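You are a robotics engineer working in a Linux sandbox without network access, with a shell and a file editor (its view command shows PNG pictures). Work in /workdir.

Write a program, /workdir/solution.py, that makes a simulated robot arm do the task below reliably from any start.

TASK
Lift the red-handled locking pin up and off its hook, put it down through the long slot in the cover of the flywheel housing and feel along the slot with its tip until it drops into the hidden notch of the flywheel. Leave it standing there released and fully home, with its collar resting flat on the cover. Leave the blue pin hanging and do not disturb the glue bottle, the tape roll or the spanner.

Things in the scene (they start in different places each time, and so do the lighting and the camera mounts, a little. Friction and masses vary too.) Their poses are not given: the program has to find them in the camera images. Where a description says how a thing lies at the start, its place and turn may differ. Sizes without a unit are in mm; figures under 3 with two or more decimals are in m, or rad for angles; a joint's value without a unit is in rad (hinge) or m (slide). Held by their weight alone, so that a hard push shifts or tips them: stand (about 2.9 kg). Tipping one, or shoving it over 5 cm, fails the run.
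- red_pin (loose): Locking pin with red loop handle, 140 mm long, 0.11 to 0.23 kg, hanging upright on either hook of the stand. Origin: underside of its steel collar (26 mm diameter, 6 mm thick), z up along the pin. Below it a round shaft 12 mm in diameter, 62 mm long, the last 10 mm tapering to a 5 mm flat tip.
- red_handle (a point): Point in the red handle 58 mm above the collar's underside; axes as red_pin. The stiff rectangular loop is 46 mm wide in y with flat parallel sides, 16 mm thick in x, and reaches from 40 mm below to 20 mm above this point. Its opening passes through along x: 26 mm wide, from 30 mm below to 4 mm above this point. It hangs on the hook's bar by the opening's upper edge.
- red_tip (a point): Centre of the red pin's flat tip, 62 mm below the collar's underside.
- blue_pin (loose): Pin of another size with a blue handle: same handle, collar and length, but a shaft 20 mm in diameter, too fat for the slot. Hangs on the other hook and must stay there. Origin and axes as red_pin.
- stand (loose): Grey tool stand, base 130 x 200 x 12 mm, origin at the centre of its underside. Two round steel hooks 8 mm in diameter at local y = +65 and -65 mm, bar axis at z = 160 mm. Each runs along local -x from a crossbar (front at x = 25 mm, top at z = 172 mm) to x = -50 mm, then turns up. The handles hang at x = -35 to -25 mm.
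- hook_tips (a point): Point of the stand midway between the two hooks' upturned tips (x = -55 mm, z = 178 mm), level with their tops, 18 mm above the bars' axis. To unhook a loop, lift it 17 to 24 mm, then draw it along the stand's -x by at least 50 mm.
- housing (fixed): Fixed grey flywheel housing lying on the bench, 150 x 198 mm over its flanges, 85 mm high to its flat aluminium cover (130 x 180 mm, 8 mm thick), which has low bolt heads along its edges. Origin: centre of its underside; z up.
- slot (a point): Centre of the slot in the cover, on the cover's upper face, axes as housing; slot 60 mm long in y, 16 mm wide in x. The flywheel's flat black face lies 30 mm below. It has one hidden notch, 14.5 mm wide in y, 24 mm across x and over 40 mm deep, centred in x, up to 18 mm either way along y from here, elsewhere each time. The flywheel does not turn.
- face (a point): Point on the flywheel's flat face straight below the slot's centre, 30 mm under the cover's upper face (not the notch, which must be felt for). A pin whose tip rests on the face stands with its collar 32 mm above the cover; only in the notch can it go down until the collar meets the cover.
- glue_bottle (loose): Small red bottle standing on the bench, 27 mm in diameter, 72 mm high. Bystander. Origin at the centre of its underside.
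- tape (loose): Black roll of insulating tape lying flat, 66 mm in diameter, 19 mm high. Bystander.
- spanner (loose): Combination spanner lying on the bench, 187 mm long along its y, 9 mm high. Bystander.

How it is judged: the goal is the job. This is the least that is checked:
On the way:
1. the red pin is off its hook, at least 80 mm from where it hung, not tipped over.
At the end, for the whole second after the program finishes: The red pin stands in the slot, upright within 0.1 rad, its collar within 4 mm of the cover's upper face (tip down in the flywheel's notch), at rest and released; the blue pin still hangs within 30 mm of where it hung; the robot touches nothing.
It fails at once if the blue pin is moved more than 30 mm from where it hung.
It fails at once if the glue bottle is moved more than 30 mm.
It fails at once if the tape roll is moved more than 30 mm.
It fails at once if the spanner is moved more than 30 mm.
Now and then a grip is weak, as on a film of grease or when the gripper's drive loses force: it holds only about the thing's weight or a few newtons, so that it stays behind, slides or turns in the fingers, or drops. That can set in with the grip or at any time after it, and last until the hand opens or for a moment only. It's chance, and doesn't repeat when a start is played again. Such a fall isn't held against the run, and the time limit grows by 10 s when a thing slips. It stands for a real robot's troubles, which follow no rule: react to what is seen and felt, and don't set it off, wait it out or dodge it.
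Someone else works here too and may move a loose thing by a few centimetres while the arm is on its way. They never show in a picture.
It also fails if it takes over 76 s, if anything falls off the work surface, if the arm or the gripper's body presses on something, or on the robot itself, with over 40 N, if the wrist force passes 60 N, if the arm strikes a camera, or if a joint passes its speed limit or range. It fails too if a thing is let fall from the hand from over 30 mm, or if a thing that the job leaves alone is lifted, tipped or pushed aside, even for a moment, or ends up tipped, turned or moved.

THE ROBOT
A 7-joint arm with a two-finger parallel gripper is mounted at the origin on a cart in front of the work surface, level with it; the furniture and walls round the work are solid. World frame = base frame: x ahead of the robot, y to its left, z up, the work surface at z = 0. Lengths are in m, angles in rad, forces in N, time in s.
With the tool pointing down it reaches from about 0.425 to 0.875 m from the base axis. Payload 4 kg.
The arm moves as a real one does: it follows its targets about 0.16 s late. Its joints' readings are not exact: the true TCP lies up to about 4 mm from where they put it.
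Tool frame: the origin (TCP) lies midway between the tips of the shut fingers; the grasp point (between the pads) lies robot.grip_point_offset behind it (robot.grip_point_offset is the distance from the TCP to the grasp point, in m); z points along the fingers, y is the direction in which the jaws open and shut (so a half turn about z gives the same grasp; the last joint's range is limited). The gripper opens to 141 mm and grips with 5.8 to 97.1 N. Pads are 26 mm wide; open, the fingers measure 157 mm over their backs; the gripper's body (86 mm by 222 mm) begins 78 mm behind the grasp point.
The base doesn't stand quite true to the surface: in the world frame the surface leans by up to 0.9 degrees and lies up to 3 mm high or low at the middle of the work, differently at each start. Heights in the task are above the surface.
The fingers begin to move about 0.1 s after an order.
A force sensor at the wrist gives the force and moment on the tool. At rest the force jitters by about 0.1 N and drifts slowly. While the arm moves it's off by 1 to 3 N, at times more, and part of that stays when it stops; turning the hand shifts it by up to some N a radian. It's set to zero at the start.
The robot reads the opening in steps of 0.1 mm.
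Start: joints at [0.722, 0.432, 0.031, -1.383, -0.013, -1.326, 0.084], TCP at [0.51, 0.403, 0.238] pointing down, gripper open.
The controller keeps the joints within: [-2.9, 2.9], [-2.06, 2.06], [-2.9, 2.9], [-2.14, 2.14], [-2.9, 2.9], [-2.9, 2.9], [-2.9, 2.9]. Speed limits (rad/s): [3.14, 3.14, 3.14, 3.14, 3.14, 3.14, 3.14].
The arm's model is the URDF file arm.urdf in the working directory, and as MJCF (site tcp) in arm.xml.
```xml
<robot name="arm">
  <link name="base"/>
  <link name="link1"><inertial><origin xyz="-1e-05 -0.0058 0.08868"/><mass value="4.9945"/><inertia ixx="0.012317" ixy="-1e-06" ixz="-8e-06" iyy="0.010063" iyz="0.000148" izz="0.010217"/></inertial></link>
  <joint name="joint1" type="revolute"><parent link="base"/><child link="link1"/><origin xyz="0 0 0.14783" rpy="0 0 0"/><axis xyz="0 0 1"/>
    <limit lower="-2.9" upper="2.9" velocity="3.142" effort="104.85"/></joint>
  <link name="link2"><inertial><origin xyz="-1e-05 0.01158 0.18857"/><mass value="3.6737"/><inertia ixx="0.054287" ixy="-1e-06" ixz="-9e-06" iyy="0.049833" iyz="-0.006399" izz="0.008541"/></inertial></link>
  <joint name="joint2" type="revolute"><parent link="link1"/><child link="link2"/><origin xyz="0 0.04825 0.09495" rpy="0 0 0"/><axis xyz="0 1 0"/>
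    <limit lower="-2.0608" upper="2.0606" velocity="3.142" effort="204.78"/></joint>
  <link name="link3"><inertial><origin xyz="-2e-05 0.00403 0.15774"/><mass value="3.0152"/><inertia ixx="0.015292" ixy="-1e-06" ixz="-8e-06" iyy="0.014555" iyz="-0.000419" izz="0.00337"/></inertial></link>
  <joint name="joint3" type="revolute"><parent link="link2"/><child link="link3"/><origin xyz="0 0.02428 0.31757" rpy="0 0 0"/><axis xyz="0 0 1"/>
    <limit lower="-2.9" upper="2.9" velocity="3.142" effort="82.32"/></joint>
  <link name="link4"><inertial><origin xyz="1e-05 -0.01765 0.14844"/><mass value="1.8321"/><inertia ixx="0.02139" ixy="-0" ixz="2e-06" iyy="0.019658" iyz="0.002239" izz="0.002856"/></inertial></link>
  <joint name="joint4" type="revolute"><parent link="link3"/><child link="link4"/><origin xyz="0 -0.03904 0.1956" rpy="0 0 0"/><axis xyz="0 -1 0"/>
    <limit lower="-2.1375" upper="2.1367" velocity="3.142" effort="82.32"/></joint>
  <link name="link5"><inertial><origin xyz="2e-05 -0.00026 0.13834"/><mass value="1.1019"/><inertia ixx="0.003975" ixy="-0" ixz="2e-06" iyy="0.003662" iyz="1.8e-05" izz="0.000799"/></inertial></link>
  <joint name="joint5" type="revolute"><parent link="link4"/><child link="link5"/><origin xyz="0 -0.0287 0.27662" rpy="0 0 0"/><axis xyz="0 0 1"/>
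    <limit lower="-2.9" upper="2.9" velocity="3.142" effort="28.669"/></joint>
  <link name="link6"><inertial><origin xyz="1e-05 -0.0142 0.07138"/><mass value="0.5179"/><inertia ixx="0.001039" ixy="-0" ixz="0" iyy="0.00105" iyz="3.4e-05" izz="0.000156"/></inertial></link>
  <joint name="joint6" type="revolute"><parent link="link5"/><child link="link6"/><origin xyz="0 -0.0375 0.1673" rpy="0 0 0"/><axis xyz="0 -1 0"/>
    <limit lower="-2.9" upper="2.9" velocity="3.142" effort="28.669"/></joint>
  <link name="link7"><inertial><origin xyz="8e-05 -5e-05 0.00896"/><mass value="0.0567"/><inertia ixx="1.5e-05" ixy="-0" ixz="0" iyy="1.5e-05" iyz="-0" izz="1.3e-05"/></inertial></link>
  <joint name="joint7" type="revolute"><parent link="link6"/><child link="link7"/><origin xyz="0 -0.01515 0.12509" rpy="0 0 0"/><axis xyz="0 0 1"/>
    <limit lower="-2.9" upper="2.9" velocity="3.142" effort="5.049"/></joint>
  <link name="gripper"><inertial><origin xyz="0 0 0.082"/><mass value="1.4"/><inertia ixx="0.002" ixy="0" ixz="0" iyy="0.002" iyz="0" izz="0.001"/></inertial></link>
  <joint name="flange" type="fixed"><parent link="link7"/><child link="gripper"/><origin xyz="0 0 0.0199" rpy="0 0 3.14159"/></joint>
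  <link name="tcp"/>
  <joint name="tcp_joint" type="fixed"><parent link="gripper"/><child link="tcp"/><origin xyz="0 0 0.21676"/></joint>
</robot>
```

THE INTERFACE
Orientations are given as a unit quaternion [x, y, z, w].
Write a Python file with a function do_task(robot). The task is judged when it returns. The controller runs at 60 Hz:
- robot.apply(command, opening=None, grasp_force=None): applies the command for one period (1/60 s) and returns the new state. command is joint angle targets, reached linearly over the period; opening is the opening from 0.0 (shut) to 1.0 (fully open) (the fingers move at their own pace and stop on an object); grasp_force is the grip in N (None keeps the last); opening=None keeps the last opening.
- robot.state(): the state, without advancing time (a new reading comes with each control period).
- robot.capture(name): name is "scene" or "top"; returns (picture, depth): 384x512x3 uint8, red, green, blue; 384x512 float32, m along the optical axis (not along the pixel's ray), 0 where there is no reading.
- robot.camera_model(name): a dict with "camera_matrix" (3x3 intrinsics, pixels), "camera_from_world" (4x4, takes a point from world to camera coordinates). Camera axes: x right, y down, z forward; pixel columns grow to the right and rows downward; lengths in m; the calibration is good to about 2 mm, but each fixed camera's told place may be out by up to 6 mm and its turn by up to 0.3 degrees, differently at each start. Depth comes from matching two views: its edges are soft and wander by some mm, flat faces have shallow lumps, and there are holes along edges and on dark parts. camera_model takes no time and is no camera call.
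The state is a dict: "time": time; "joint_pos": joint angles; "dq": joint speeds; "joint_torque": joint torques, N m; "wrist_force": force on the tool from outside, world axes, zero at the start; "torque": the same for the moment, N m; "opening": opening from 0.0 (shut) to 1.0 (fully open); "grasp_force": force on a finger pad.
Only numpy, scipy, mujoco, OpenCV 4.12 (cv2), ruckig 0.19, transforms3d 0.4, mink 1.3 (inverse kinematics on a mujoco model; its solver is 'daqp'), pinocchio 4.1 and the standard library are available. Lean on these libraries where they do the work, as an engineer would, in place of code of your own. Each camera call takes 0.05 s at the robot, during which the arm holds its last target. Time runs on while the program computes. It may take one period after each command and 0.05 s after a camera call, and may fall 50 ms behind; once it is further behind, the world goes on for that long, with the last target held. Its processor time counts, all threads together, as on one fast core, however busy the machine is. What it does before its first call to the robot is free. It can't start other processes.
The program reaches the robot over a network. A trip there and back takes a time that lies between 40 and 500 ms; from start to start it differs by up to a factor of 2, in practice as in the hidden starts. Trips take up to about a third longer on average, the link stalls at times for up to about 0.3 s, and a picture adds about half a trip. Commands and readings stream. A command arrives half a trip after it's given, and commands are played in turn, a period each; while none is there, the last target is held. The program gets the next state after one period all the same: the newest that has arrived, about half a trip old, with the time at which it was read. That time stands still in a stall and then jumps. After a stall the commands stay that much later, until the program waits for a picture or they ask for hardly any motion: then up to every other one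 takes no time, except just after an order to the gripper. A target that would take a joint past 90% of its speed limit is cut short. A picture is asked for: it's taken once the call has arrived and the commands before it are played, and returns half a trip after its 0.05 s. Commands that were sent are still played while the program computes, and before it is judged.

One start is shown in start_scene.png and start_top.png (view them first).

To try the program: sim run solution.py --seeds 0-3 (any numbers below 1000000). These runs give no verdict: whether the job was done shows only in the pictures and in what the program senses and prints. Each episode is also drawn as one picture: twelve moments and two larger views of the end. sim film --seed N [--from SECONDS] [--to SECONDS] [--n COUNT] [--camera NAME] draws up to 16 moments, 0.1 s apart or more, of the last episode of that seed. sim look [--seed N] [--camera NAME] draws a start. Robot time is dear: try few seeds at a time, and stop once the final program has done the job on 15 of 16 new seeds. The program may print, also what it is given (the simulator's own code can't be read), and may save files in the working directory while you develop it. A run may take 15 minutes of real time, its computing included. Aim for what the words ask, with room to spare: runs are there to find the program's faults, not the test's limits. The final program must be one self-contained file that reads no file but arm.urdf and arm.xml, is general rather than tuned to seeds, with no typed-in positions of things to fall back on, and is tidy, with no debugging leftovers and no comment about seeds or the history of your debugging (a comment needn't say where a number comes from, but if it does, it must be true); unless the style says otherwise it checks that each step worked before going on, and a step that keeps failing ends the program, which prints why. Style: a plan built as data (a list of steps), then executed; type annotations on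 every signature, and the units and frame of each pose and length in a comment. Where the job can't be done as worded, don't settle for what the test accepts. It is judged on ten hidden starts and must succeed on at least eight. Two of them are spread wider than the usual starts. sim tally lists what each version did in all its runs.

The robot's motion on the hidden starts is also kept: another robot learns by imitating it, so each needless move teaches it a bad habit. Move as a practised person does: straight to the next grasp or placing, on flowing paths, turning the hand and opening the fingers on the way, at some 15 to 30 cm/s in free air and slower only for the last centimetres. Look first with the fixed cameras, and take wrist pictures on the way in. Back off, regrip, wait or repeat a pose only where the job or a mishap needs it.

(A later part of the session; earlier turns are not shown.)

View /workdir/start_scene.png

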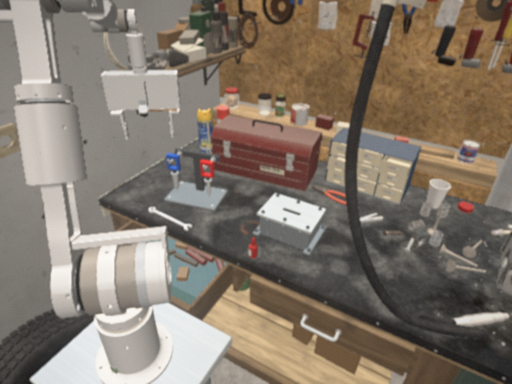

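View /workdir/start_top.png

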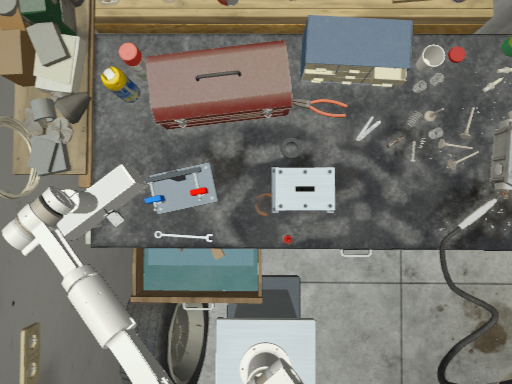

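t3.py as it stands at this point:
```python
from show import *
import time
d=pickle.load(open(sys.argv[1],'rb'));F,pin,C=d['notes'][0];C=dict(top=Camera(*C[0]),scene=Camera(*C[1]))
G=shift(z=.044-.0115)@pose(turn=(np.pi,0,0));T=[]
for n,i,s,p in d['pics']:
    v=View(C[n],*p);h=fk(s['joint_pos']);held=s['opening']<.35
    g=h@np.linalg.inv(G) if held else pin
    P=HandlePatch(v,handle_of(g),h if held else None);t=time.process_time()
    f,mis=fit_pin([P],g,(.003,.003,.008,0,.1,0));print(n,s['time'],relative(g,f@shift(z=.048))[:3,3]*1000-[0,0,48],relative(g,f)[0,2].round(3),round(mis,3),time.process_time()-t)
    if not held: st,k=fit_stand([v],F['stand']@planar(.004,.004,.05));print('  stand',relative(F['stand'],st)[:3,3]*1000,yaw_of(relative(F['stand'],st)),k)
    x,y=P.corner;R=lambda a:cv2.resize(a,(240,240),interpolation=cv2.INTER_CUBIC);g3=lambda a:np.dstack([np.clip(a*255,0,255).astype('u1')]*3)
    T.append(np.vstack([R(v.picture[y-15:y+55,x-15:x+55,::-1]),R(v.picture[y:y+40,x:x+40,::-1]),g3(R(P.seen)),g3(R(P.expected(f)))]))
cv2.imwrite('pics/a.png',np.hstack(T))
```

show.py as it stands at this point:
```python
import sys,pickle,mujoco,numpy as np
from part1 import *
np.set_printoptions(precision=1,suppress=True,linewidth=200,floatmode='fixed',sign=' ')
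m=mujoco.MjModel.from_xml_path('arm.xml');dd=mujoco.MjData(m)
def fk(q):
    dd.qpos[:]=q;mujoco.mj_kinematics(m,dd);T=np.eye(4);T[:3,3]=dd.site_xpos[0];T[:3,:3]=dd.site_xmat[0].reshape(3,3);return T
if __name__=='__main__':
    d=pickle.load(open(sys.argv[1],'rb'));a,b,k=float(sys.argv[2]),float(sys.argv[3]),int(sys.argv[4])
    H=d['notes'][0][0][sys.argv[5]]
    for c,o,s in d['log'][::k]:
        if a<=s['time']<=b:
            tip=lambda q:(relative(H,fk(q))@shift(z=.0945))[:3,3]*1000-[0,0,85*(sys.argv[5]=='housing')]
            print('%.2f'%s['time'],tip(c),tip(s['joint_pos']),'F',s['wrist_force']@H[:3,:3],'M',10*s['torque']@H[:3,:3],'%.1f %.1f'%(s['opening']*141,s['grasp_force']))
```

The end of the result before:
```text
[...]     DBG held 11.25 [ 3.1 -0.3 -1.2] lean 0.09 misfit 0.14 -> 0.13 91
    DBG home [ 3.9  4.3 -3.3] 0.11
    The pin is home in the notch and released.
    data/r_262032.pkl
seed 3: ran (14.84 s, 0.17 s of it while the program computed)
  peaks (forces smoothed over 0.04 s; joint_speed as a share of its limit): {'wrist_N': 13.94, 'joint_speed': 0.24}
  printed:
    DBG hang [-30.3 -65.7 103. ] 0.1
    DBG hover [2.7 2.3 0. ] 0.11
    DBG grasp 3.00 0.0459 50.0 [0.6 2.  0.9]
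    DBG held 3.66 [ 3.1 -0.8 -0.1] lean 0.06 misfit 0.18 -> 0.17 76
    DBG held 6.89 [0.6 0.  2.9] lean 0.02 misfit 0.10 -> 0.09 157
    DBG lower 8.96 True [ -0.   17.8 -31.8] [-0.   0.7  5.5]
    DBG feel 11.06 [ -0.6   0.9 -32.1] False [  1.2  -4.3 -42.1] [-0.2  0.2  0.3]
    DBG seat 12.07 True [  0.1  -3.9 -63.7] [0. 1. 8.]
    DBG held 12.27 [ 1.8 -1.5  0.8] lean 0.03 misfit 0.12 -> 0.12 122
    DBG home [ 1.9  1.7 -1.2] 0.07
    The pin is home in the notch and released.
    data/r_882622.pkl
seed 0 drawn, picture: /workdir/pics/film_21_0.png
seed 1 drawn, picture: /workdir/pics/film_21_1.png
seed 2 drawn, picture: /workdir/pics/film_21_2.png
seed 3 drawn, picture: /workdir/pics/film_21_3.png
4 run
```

```bash
cd /workdir; python t3.py data/r_412144.pkl; python show.py data/r_412144.pkl 7 10 6 housing; echo; python show.py data/r_874658.pkl 8.3 12.5 4 housing
```

View /workdir/pics/a.png

View /workdir/pics/film_21_0.png

```text
top 0.125 [-0.4 -0.4 -1.6] -0.067 0.012 0.009717328000000025
  stand [ 0.0 -0.1  0.0] 0.0023499015491158454 84
scene 0.2667 [ 2.1  0.8  1.0] 0.052 0.064 0.010517788000000028
  stand [-0.4 -0.1  0.0] -0.006704309776406355 89
scene 2.2917 [ 1.4  0.4  1.4] 0.063 0.065 0.015040399999999954
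  stand [-0.3 -0.4  0.0] -0.009798473336318909 88
scene 4.3083 [ 4.2 -2.1 -2.9] 0.148 0.171 0.013921224000000176
scene 7.2583 [ 3.3 -0.8 -0.1] 0.055 0.347 0.01517447999999999
scene 10.975 [ 5.5 -1.6 -2.7] 0.086 0.219 0.017883778000000072
scene 12.4167 [ 2.6  0.8 -1.6] 0.041 1.0 0.00600903999999991
  stand [-0.2 -0.3  0.0] -0.012573689894772835 91
7.06 [  0.1  18.0  22.0] [  2.8  19.8  27.5] F [ 1.8 -0.8 -2.1] M [-0.7 -1.6 -0.1] 45.9 50.0
7.41 [  0.1  18.0  21.6] [  0.9  20.4  22.4] F [ 0.7 -0.4 -1.9] M [-0.5 -0.3 -0.2] 45.9 50.0
7.52 [  0.1  18.0  14.8] [  0.7  20.8  22.2] F [ 1.1  0.7 -2.0] M [ 0.8 -0.3 -0.2] 45.9 50.0
7.62 [  0.0  18.0   7.6] [  0.8  19.9  20.9] F [ 0.8 -0.3 -1.5] M [-0.3 -0.0  0.0] 45.9 50.0
7.72 [  0.0  18.0   4.1] [  0.5  19.6  15.9] F [ 0.3 -0.1 -2.1] M [-0.4 -0.3 -0.2] 45.9 50.0
7.83 [  0.0  18.0   2.0] [  0.0  19.0   9.8] F [ 0.8  0.0 -2.3] M [-0.4 -0.2 -0.2] 45.9 50.0
7.92 [-0.0 18.0 -0.2] [-0.2 18.4  5.4] F [ 0.5  0.2 -1.8] M [-0.3 -0.1 -0.2] 45.9 50.0
8.03 [-0.0 18.0 -2.4] [-0.1 18.1  2.7] F [ 0.8 -0.3 -2.1] M [-0.2 -0.1 -0.0] 45.9 50.0
8.12 [-0.0 18.0 -4.6] [  0.0  18.1   0.5] F [ 0.6 -0.2 -1.7] M [-0.2 -0.2 -0.1] 45.9 50.0
8.22 [-0.0 18.0 -7.5] [ 0.1 18.0 -1.5] F [ 0.5 -0.3 -1.6] M [-0.3 -0.2  0.1] 45.9 50.0
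8.32 [ -0.0  18.0 -12.1] [ 0.1 18.0 -3.7] F [ 0.7 -0.4 -1.6] M [-0.2 -0.3 -0.0] 45.9 50.0
8.43 [ -0.1  18.0 -17.1] [ 0.5 17.9 -6.7] F [ 1.4 -0.5 -1.1] M [-0.3 -2.2 -0.3] 45.9 50.0
8.53 [ -0.1  18.0 -22.0] [  1.3  17.9 -10.5] F [ 2.4  0.0 -0.9] M [-0.2 -6.4 -0.2] 45.9 50.0
8.62 [  0.3  18.0 -25.3] [  1.6  17.9 -14.8] F [ 3.8 -0.9 -1.7] M [-0.2 -8.6 -0.2] 45.9 50.0
8.72 [  0.9  18.0 -27.1] [  1.5  18.0 -19.9] F [ 4.5 -0.1 -1.2] M [ -0.2 -10.5  -0.2] 45.9 50.0
8.81 [  1.7  18.0 -28.5] [  1.5  17.9 -22.9] F [ 4.5 -0.2 -1.6] M [ -0.0 -11.5  -0.1] 45.9 50.0
8.93 [  2.5  18.0 -29.7] [  1.5  17.9 -25.8] F [ 4.1 -0.4 -1.0] M [ -0.3 -11.0  -0.1] 45.9 50.0
9.02 [  3.2  18.0 -31.0] [  1.6  17.9 -27.6] F [ 3.7 -0.4 -1.2] M [-0.2 -9.5 -0.1] 45.9 50.0
9.12 [  3.7  18.0 -32.3] [  1.7  17.9 -29.4] F [ 3.1 -0.3 -1.2] M [-0.2 -7.4 -0.0] 45.9 50.0
9.22 [  4.1  17.9 -33.7] [  1.8  17.9 -30.8] F [ 2.4 -0.7 -1.6] M [-0.2 -5.4  0.0] 45.9 50.0
9.31 [  4.2  17.9 -35.2] [  2.0  17.9 -32.1] F [ 1.7 -0.5 -1.7] M [-0.3 -2.8  0.1] 45.9 50.0
9.42 [  4.2  17.9 -37.5] [  2.3  17.9 -33.5] F [ 0.7 -0.3 -1.8] M [-0.2 -0.1 -0.0] 45.9 50.0
9.52 [  4.2  17.9 -40.9] [  3.1  17.9 -34.9] F [ 0.7 -0.3 -2.0] M [-0.1 -0.1 -0.1] 45.9 50.0
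9.61 [  4.2  17.9 -44.9] [  3.5  17.8 -36.4] F [ 1.1 -0.3 -1.7] M [-0.3 -0.3 -0.2] 45.9 50.0
9.71 [  4.2  17.9 -48.9] [  3.9  17.9 -38.1] F [ 0.8 -0.5 -1.8] M [-0.3 -0.4 -0.0] 45.9 50.0
9.82 [  4.1  17.9 -52.9] [  4.0  17.7 -41.7] F [ 1.1 -0.1 -1.8] M [-0.1 -0.3 -0.2] 45.9 50.0
9.92 [  4.1  17.9 -56.0] [  4.0  17.6 -45.2] F [ 0.6 -0.2 -1.9] M [-0.2 -0.2 -0.1] 45.9 50.0

8.32 [  0.1  18.2 -32.8] [  0.9  19.0 -29.3] F [ 0.4 -0.5 -1.5] M [-0.5 -2.1 -0.0] 45.9 50.0
8.39 [  0.1  18.2 -33.7] [  0.8  19.0 -30.3] F [ 0.8 -0.4 -1.1] M [-0.1 -2.7 -0.0] 45.9 50.0
8.46 [  0.1  18.2 -32.0] [  0.9  18.9 -30.4] F [ 0.3  0.6  4.5] M [ 2.6 -1.2 -0.1] 45.9 50.0
8.52 [  0.1  18.1 -30.6] [  0.9  18.8 -30.6] F [ 0.3  1.1  8.1] M [ 4.3 -1.9  0.1] 45.9 50.0
8.59 [  0.1  17.6 -30.2] [  0.9  18.8 -30.7] F [  0.6   1.3  10.7] M [ 5.4 -2.0 -0.0] 45.9 50.0
8.65 [  0.1  16.7 -30.0] [  0.8  18.8 -30.7] F [  0.6   1.4  10.3] M [ 5.4 -1.8 -0.1] 45.9 50.0
8.71 [  0.1  15.7 -30.0] [  0.8  18.8 -30.7] F [  0.6   1.4  10.4] M [ 6.0 -2.4 -0.0] 45.9 50.0
8.78 [  0.1  14.6 -30.0] [  0.8  18.7 -30.7] F [  0.9   2.0  10.3] M [ 7.2 -3.4 -0.2] 45.9 50.0
8.86 [  0.1  13.5 -30.0] [  0.8  18.1 -30.7] F [ 0.8  1.8  9.8] M [ 6.8 -3.2  0.0] 45.9 50.0
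8.93 [  0.1  12.5 -30.1] [  0.8  17.2 -30.6] F [ 0.8  1.5  7.3] M [ 5.0 -3.1 -0.2] 45.9 50.0
8.99 [  0.1  11.4 -30.3] [  0.7  16.2 -30.5] F [ 1.4  1.1  5.0] M [ 4.4 -4.5 -0.1] 45.9 50.0
9.05 [  0.1  10.3 -30.5] [  0.7  15.3 -30.5] F [ 1.7  1.0  5.0] M [ 4.2 -4.6 -0.0] 45.9 50.0
9.12 [  0.1   9.3 -30.6] [  0.7  14.3 -30.5] F [ 1.4  1.0  5.5] M [ 4.4 -4.7 -0.2] 45.9 50.0
9.18 [  0.2   8.2 -30.6] [  0.8  13.3 -30.6] F [ 1.6  1.1  6.1] M [ 4.7 -4.5 -0.1] 45.9 50.0
9.25 [  0.2   7.1 -30.5] [  0.8  12.2 -30.6] F [ 1.6  1.3  6.7] M [ 4.9 -4.1 -0.1] 45.9 50.0
9.32 [  0.3   6.1 -30.5] [  0.8  11.1 -30.6] F [ 1.3  1.4  6.8] M [ 5.1 -3.8 -0.3] 45.9 50.0
9.39 [  0.3   5.0 -30.5] [  0.8   9.9 -30.7] F [ 1.0  1.4  6.7] M [ 5.2 -3.6  0.0] 45.9 50.0
9.45 [  0.3   3.9 -30.5] [  0.8   9.0 -30.7] F [ 1.1  1.4  6.8] M [ 4.8 -3.6 -0.1] 45.9 50.0
9.52 [  0.3   2.9 -30.5] [  0.8   8.0 -30.7] F [ 1.1  1.2  6.7] M [ 5.1 -3.5  0.1] 45.9 50.0
9.59 [  0.3   1.8 -30.5] [  0.8   6.8 -30.7] F [ 1.2  1.4  6.8] M [ 4.8 -3.6  0.0] 45.9 50.0
9.66 [  0.3   0.7 -30.5] [  0.8   5.7 -30.7] F [ 1.0  1.1  6.8] M [ 4.7 -3.5  0.1] 45.9 50.0
9.72 [  0.3  -0.3 -30.5] [  0.8   4.7 -30.7] F [ 1.3  1.1  6.7] M [ 5.0 -3.4  0.1] 45.9 50.0
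9.79 [  0.3  -1.4 -30.5] [  0.8   3.6 -30.7] F [ 1.0  1.0  7.0] M [ 5.0 -3.5 -0.1] 45.9 50.0
9.85 [  0.3  -2.5 -30.5] [  0.8   2.7 -30.7] F [ 1.0  1.2  6.6] M [ 4.7 -3.7 -0.1] 45.9 50.0
9.92 [  0.3  -3.5 -30.6] [  0.8   1.7 -30.8] F [ 1.0  1.3  5.8] M [ 4.5 -4.0  0.1] 45.9 50.0
9.98 [  0.3  -4.6 -30.8] [  0.8   0.6 -30.9] F [ 1.4  1.2  4.9] M [ 4.1 -4.1 -0.1] 45.9 50.0
10.05 [  0.3  -5.7 -31.1] [  0.7  -0.4 -31.2] F [ 2.1  0.7  3.5] M [ 3.1 -5.4 -0.1] 45.9 50.0
10.12 [  0.4  -6.7 -31.7] [  0.5  -1.5 -31.8] F [ 3.0 -0.3 -1.6] M [ 0.3 -9.2 -0.0] 45.9 50.0
10.18 [  0.8  -5.8 -32.6] [  0.5  -2.4 -32.1] F [ 3.2  0.4 -1.4] M [ 1.1 -9.5 -0.2] 45.9 50.0
10.25 [  1.3  -5.8 -33.5] [  0.5  -3.8 -32.1] F [ 3.2  0.0 -1.5] M [ 1.0 -9.3 -0.1] 45.9 50.0
10.32 [  1.7  -5.8 -34.5] [  0.5  -5.1 -32.3] F [ 3.0 -0.6 -1.3] M [ 0.4 -9.1 -0.2] 45.9 50.0
10.39 [  2.1  -5.8 -35.6] [  0.5  -5.5 -32.6] F [ 2.8 -0.3 -1.1] M [-0.0 -8.5 -0.1] 45.9 50.0
10.46 [  2.5  -5.7 -37.2] [  0.5  -5.5 -33.2] F [ 3.1 -0.3 -1.0] M [-0.7 -8.9 -0.2] 45.9 50.0
10.52 [  2.9  -5.7 -39.2] [  0.4  -5.5 -33.8] F [ 3.0 -0.5 -0.9] M [-0.3 -9.3 -0.2] 45.9 50.0
10.58 [  3.3  -5.7 -41.8] [  0.5  -5.6 -34.8] F [ 2.3 -0.1 -1.3] M [-0.3 -6.3 -0.2] 45.9 50.0
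10.65 [  3.5  -5.7 -44.5] [  0.8  -6.0 -35.9] F [ 0.8 -0.3 -1.5] M [-0.3 -2.2  0.1] 45.9 50.0
10.72 [  3.5  -5.7 -47.2] [  1.2  -6.7 -37.4] F [-0.2 -0.5 -1.7] M [-0.7 -0.0  0.2] 45.9 50.0
10.78 [  3.5  -5.7 -49.8] [  1.8  -7.2 -38.8] F [ 0.2  0.1 -1.4] M [-0.4 -0.0 -0.1] 45.9 50.0
10.85 [  3.5  -5.6 -52.5] [  2.6  -7.5 -41.2] F [ 0.1  0.5 -1.0] M [ 0.8 -0.4  0.1] 45.9 50.0
10.91 [  3.5  -5.6 -54.5] [  2.5  -7.2 -43.7] F [ 0.2 -0.2 -1.3] M [-0.5 -0.0 -0.0] 45.9 50.0
10.99 [  3.5  -5.6 -56.7] [  2.5  -6.8 -47.2] F [ 0.0 -0.7 -1.4] M [-0.5  0.0  0.0] 45.9 50.0
11.06 [  3.5  -5.6 -58.4] [  2.7  -6.5 -50.0] F [-0.4 -0.1 -1.4] M [-0.5 -0.2  0.1] 45.9 50.0
11.11 [  3.6  -5.6 -59.3] [  2.8  -6.4 -52.1] F [-0.1 -0.3 -1.5] M [-0.5  0.1 -0.0] 45.9 50.0
11.18 [  3.6  -5.6 -60.2] [  2.9  -6.1 -54.6] F [-0.2 -0.4 -1.6] M [-0.6 -0.2 -0.0] 45.9 50.0
11.25 [  3.6  -5.6 -61.0] [  3.0  -5.9 -56.8] F [ 0.1 -0.4 -1.7] M [-0.5 -0.1 -0.1] 45.9 50.0
11.32 [  3.6  -5.6 -61.8] [  3.1  -5.9 -58.4] F [ 0.1 -0.2 -1.7] M [-0.3 -0.1 -0.1] 45.9 50.0
11.38 [  3.6  -5.6 -62.6] [  3.2  -5.9 -59.3] F [ 0.1 -0.5 -1.5] M [-0.4  0.0 -0.0] 45.9 50.0
11.44 [  3.6  -5.6 -63.4] [  3.3  -5.9 -60.1] F [-0.1 -0.7 -1.7] M [-0.6  0.0 -0.0] 45.9 50.0
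11.53 [  3.6  -5.6 -64.2] [  3.4  -5.9 -61.2] F [-0.0 -0.6 -1.7] M [-0.4 -0.1 -0.2] 45.9 50.0
11.58 [  3.6  -5.6 -65.0] [  3.4  -5.9 -61.9] F [ 0.1 -0.4 -1.6] M [-0.4 -0.0  0.1] 45.9 50.0
11.66 [  3.6  -5.6 -65.8] [  3.4  -5.9 -62.5] F [ 0.1 -0.4  0.5] M [-0.1 -0.1 -0.2] 45.9 50.0
11.72 [  3.6  -5.6 -65.3] [  3.5  -5.9 -62.5] F [-1.3  0.1  6.4] M [ 1.1  2.9  0.2] 45.9 50.0
11.97 [  3.6  -5.6 -63.0] [  4.3  -6.5 -62.6] F [-1.7  0.6 12.7] M [ 3.0  4.1  0.1] 45.9 50.0
12.06 [  3.6  -5.6 -63.0] [  4.4  -6.5 -62.6] F [-1.6  0.7 12.8] M [ 3.0  3.9  0.1] 45.9 50.0
12.12 [  3.6  -5.6 -63.0] [  4.3  -6.5 -62.6] F [-1.3  0.5 12.4] M [ 2.4  3.2 -0.1] 45.9 50.0
12.18 [  3.6  -5.6 -63.0] [  4.6  -6.4 -63.4] F [ 0.2 -0.2 -0.9] M [-0.4 -0.5  0.0] 48.2 0.0
12.25 [  3.6  -5.6 -63.0] [  4.1  -6.4 -63.2] F [-0.1 -0.5  1.8] M [-0.6  0.1  0.1] 55.7 0.0
12.32 [  3.6  -5.6 -62.4] [  3.5  -6.1 -63.6] F [-0.2 -0.3 -0.5] M [-0.2  0.4 -0.1] 65.9 0.0
12.39 [  3.5  -5.6 -59.1] [  3.8  -6.2 -63.6] F [ 0.3 -0.7 -0.7] M [-0.7 -0.3 -0.0] 75.0 0.0
12.46 [  3.5  -5.6 -52.0] [  3.7  -6.2 -63.3] F [-0.1 -0.5  1.2] M [-0.6 -0.3 -0.0] 78.8 0.0
```

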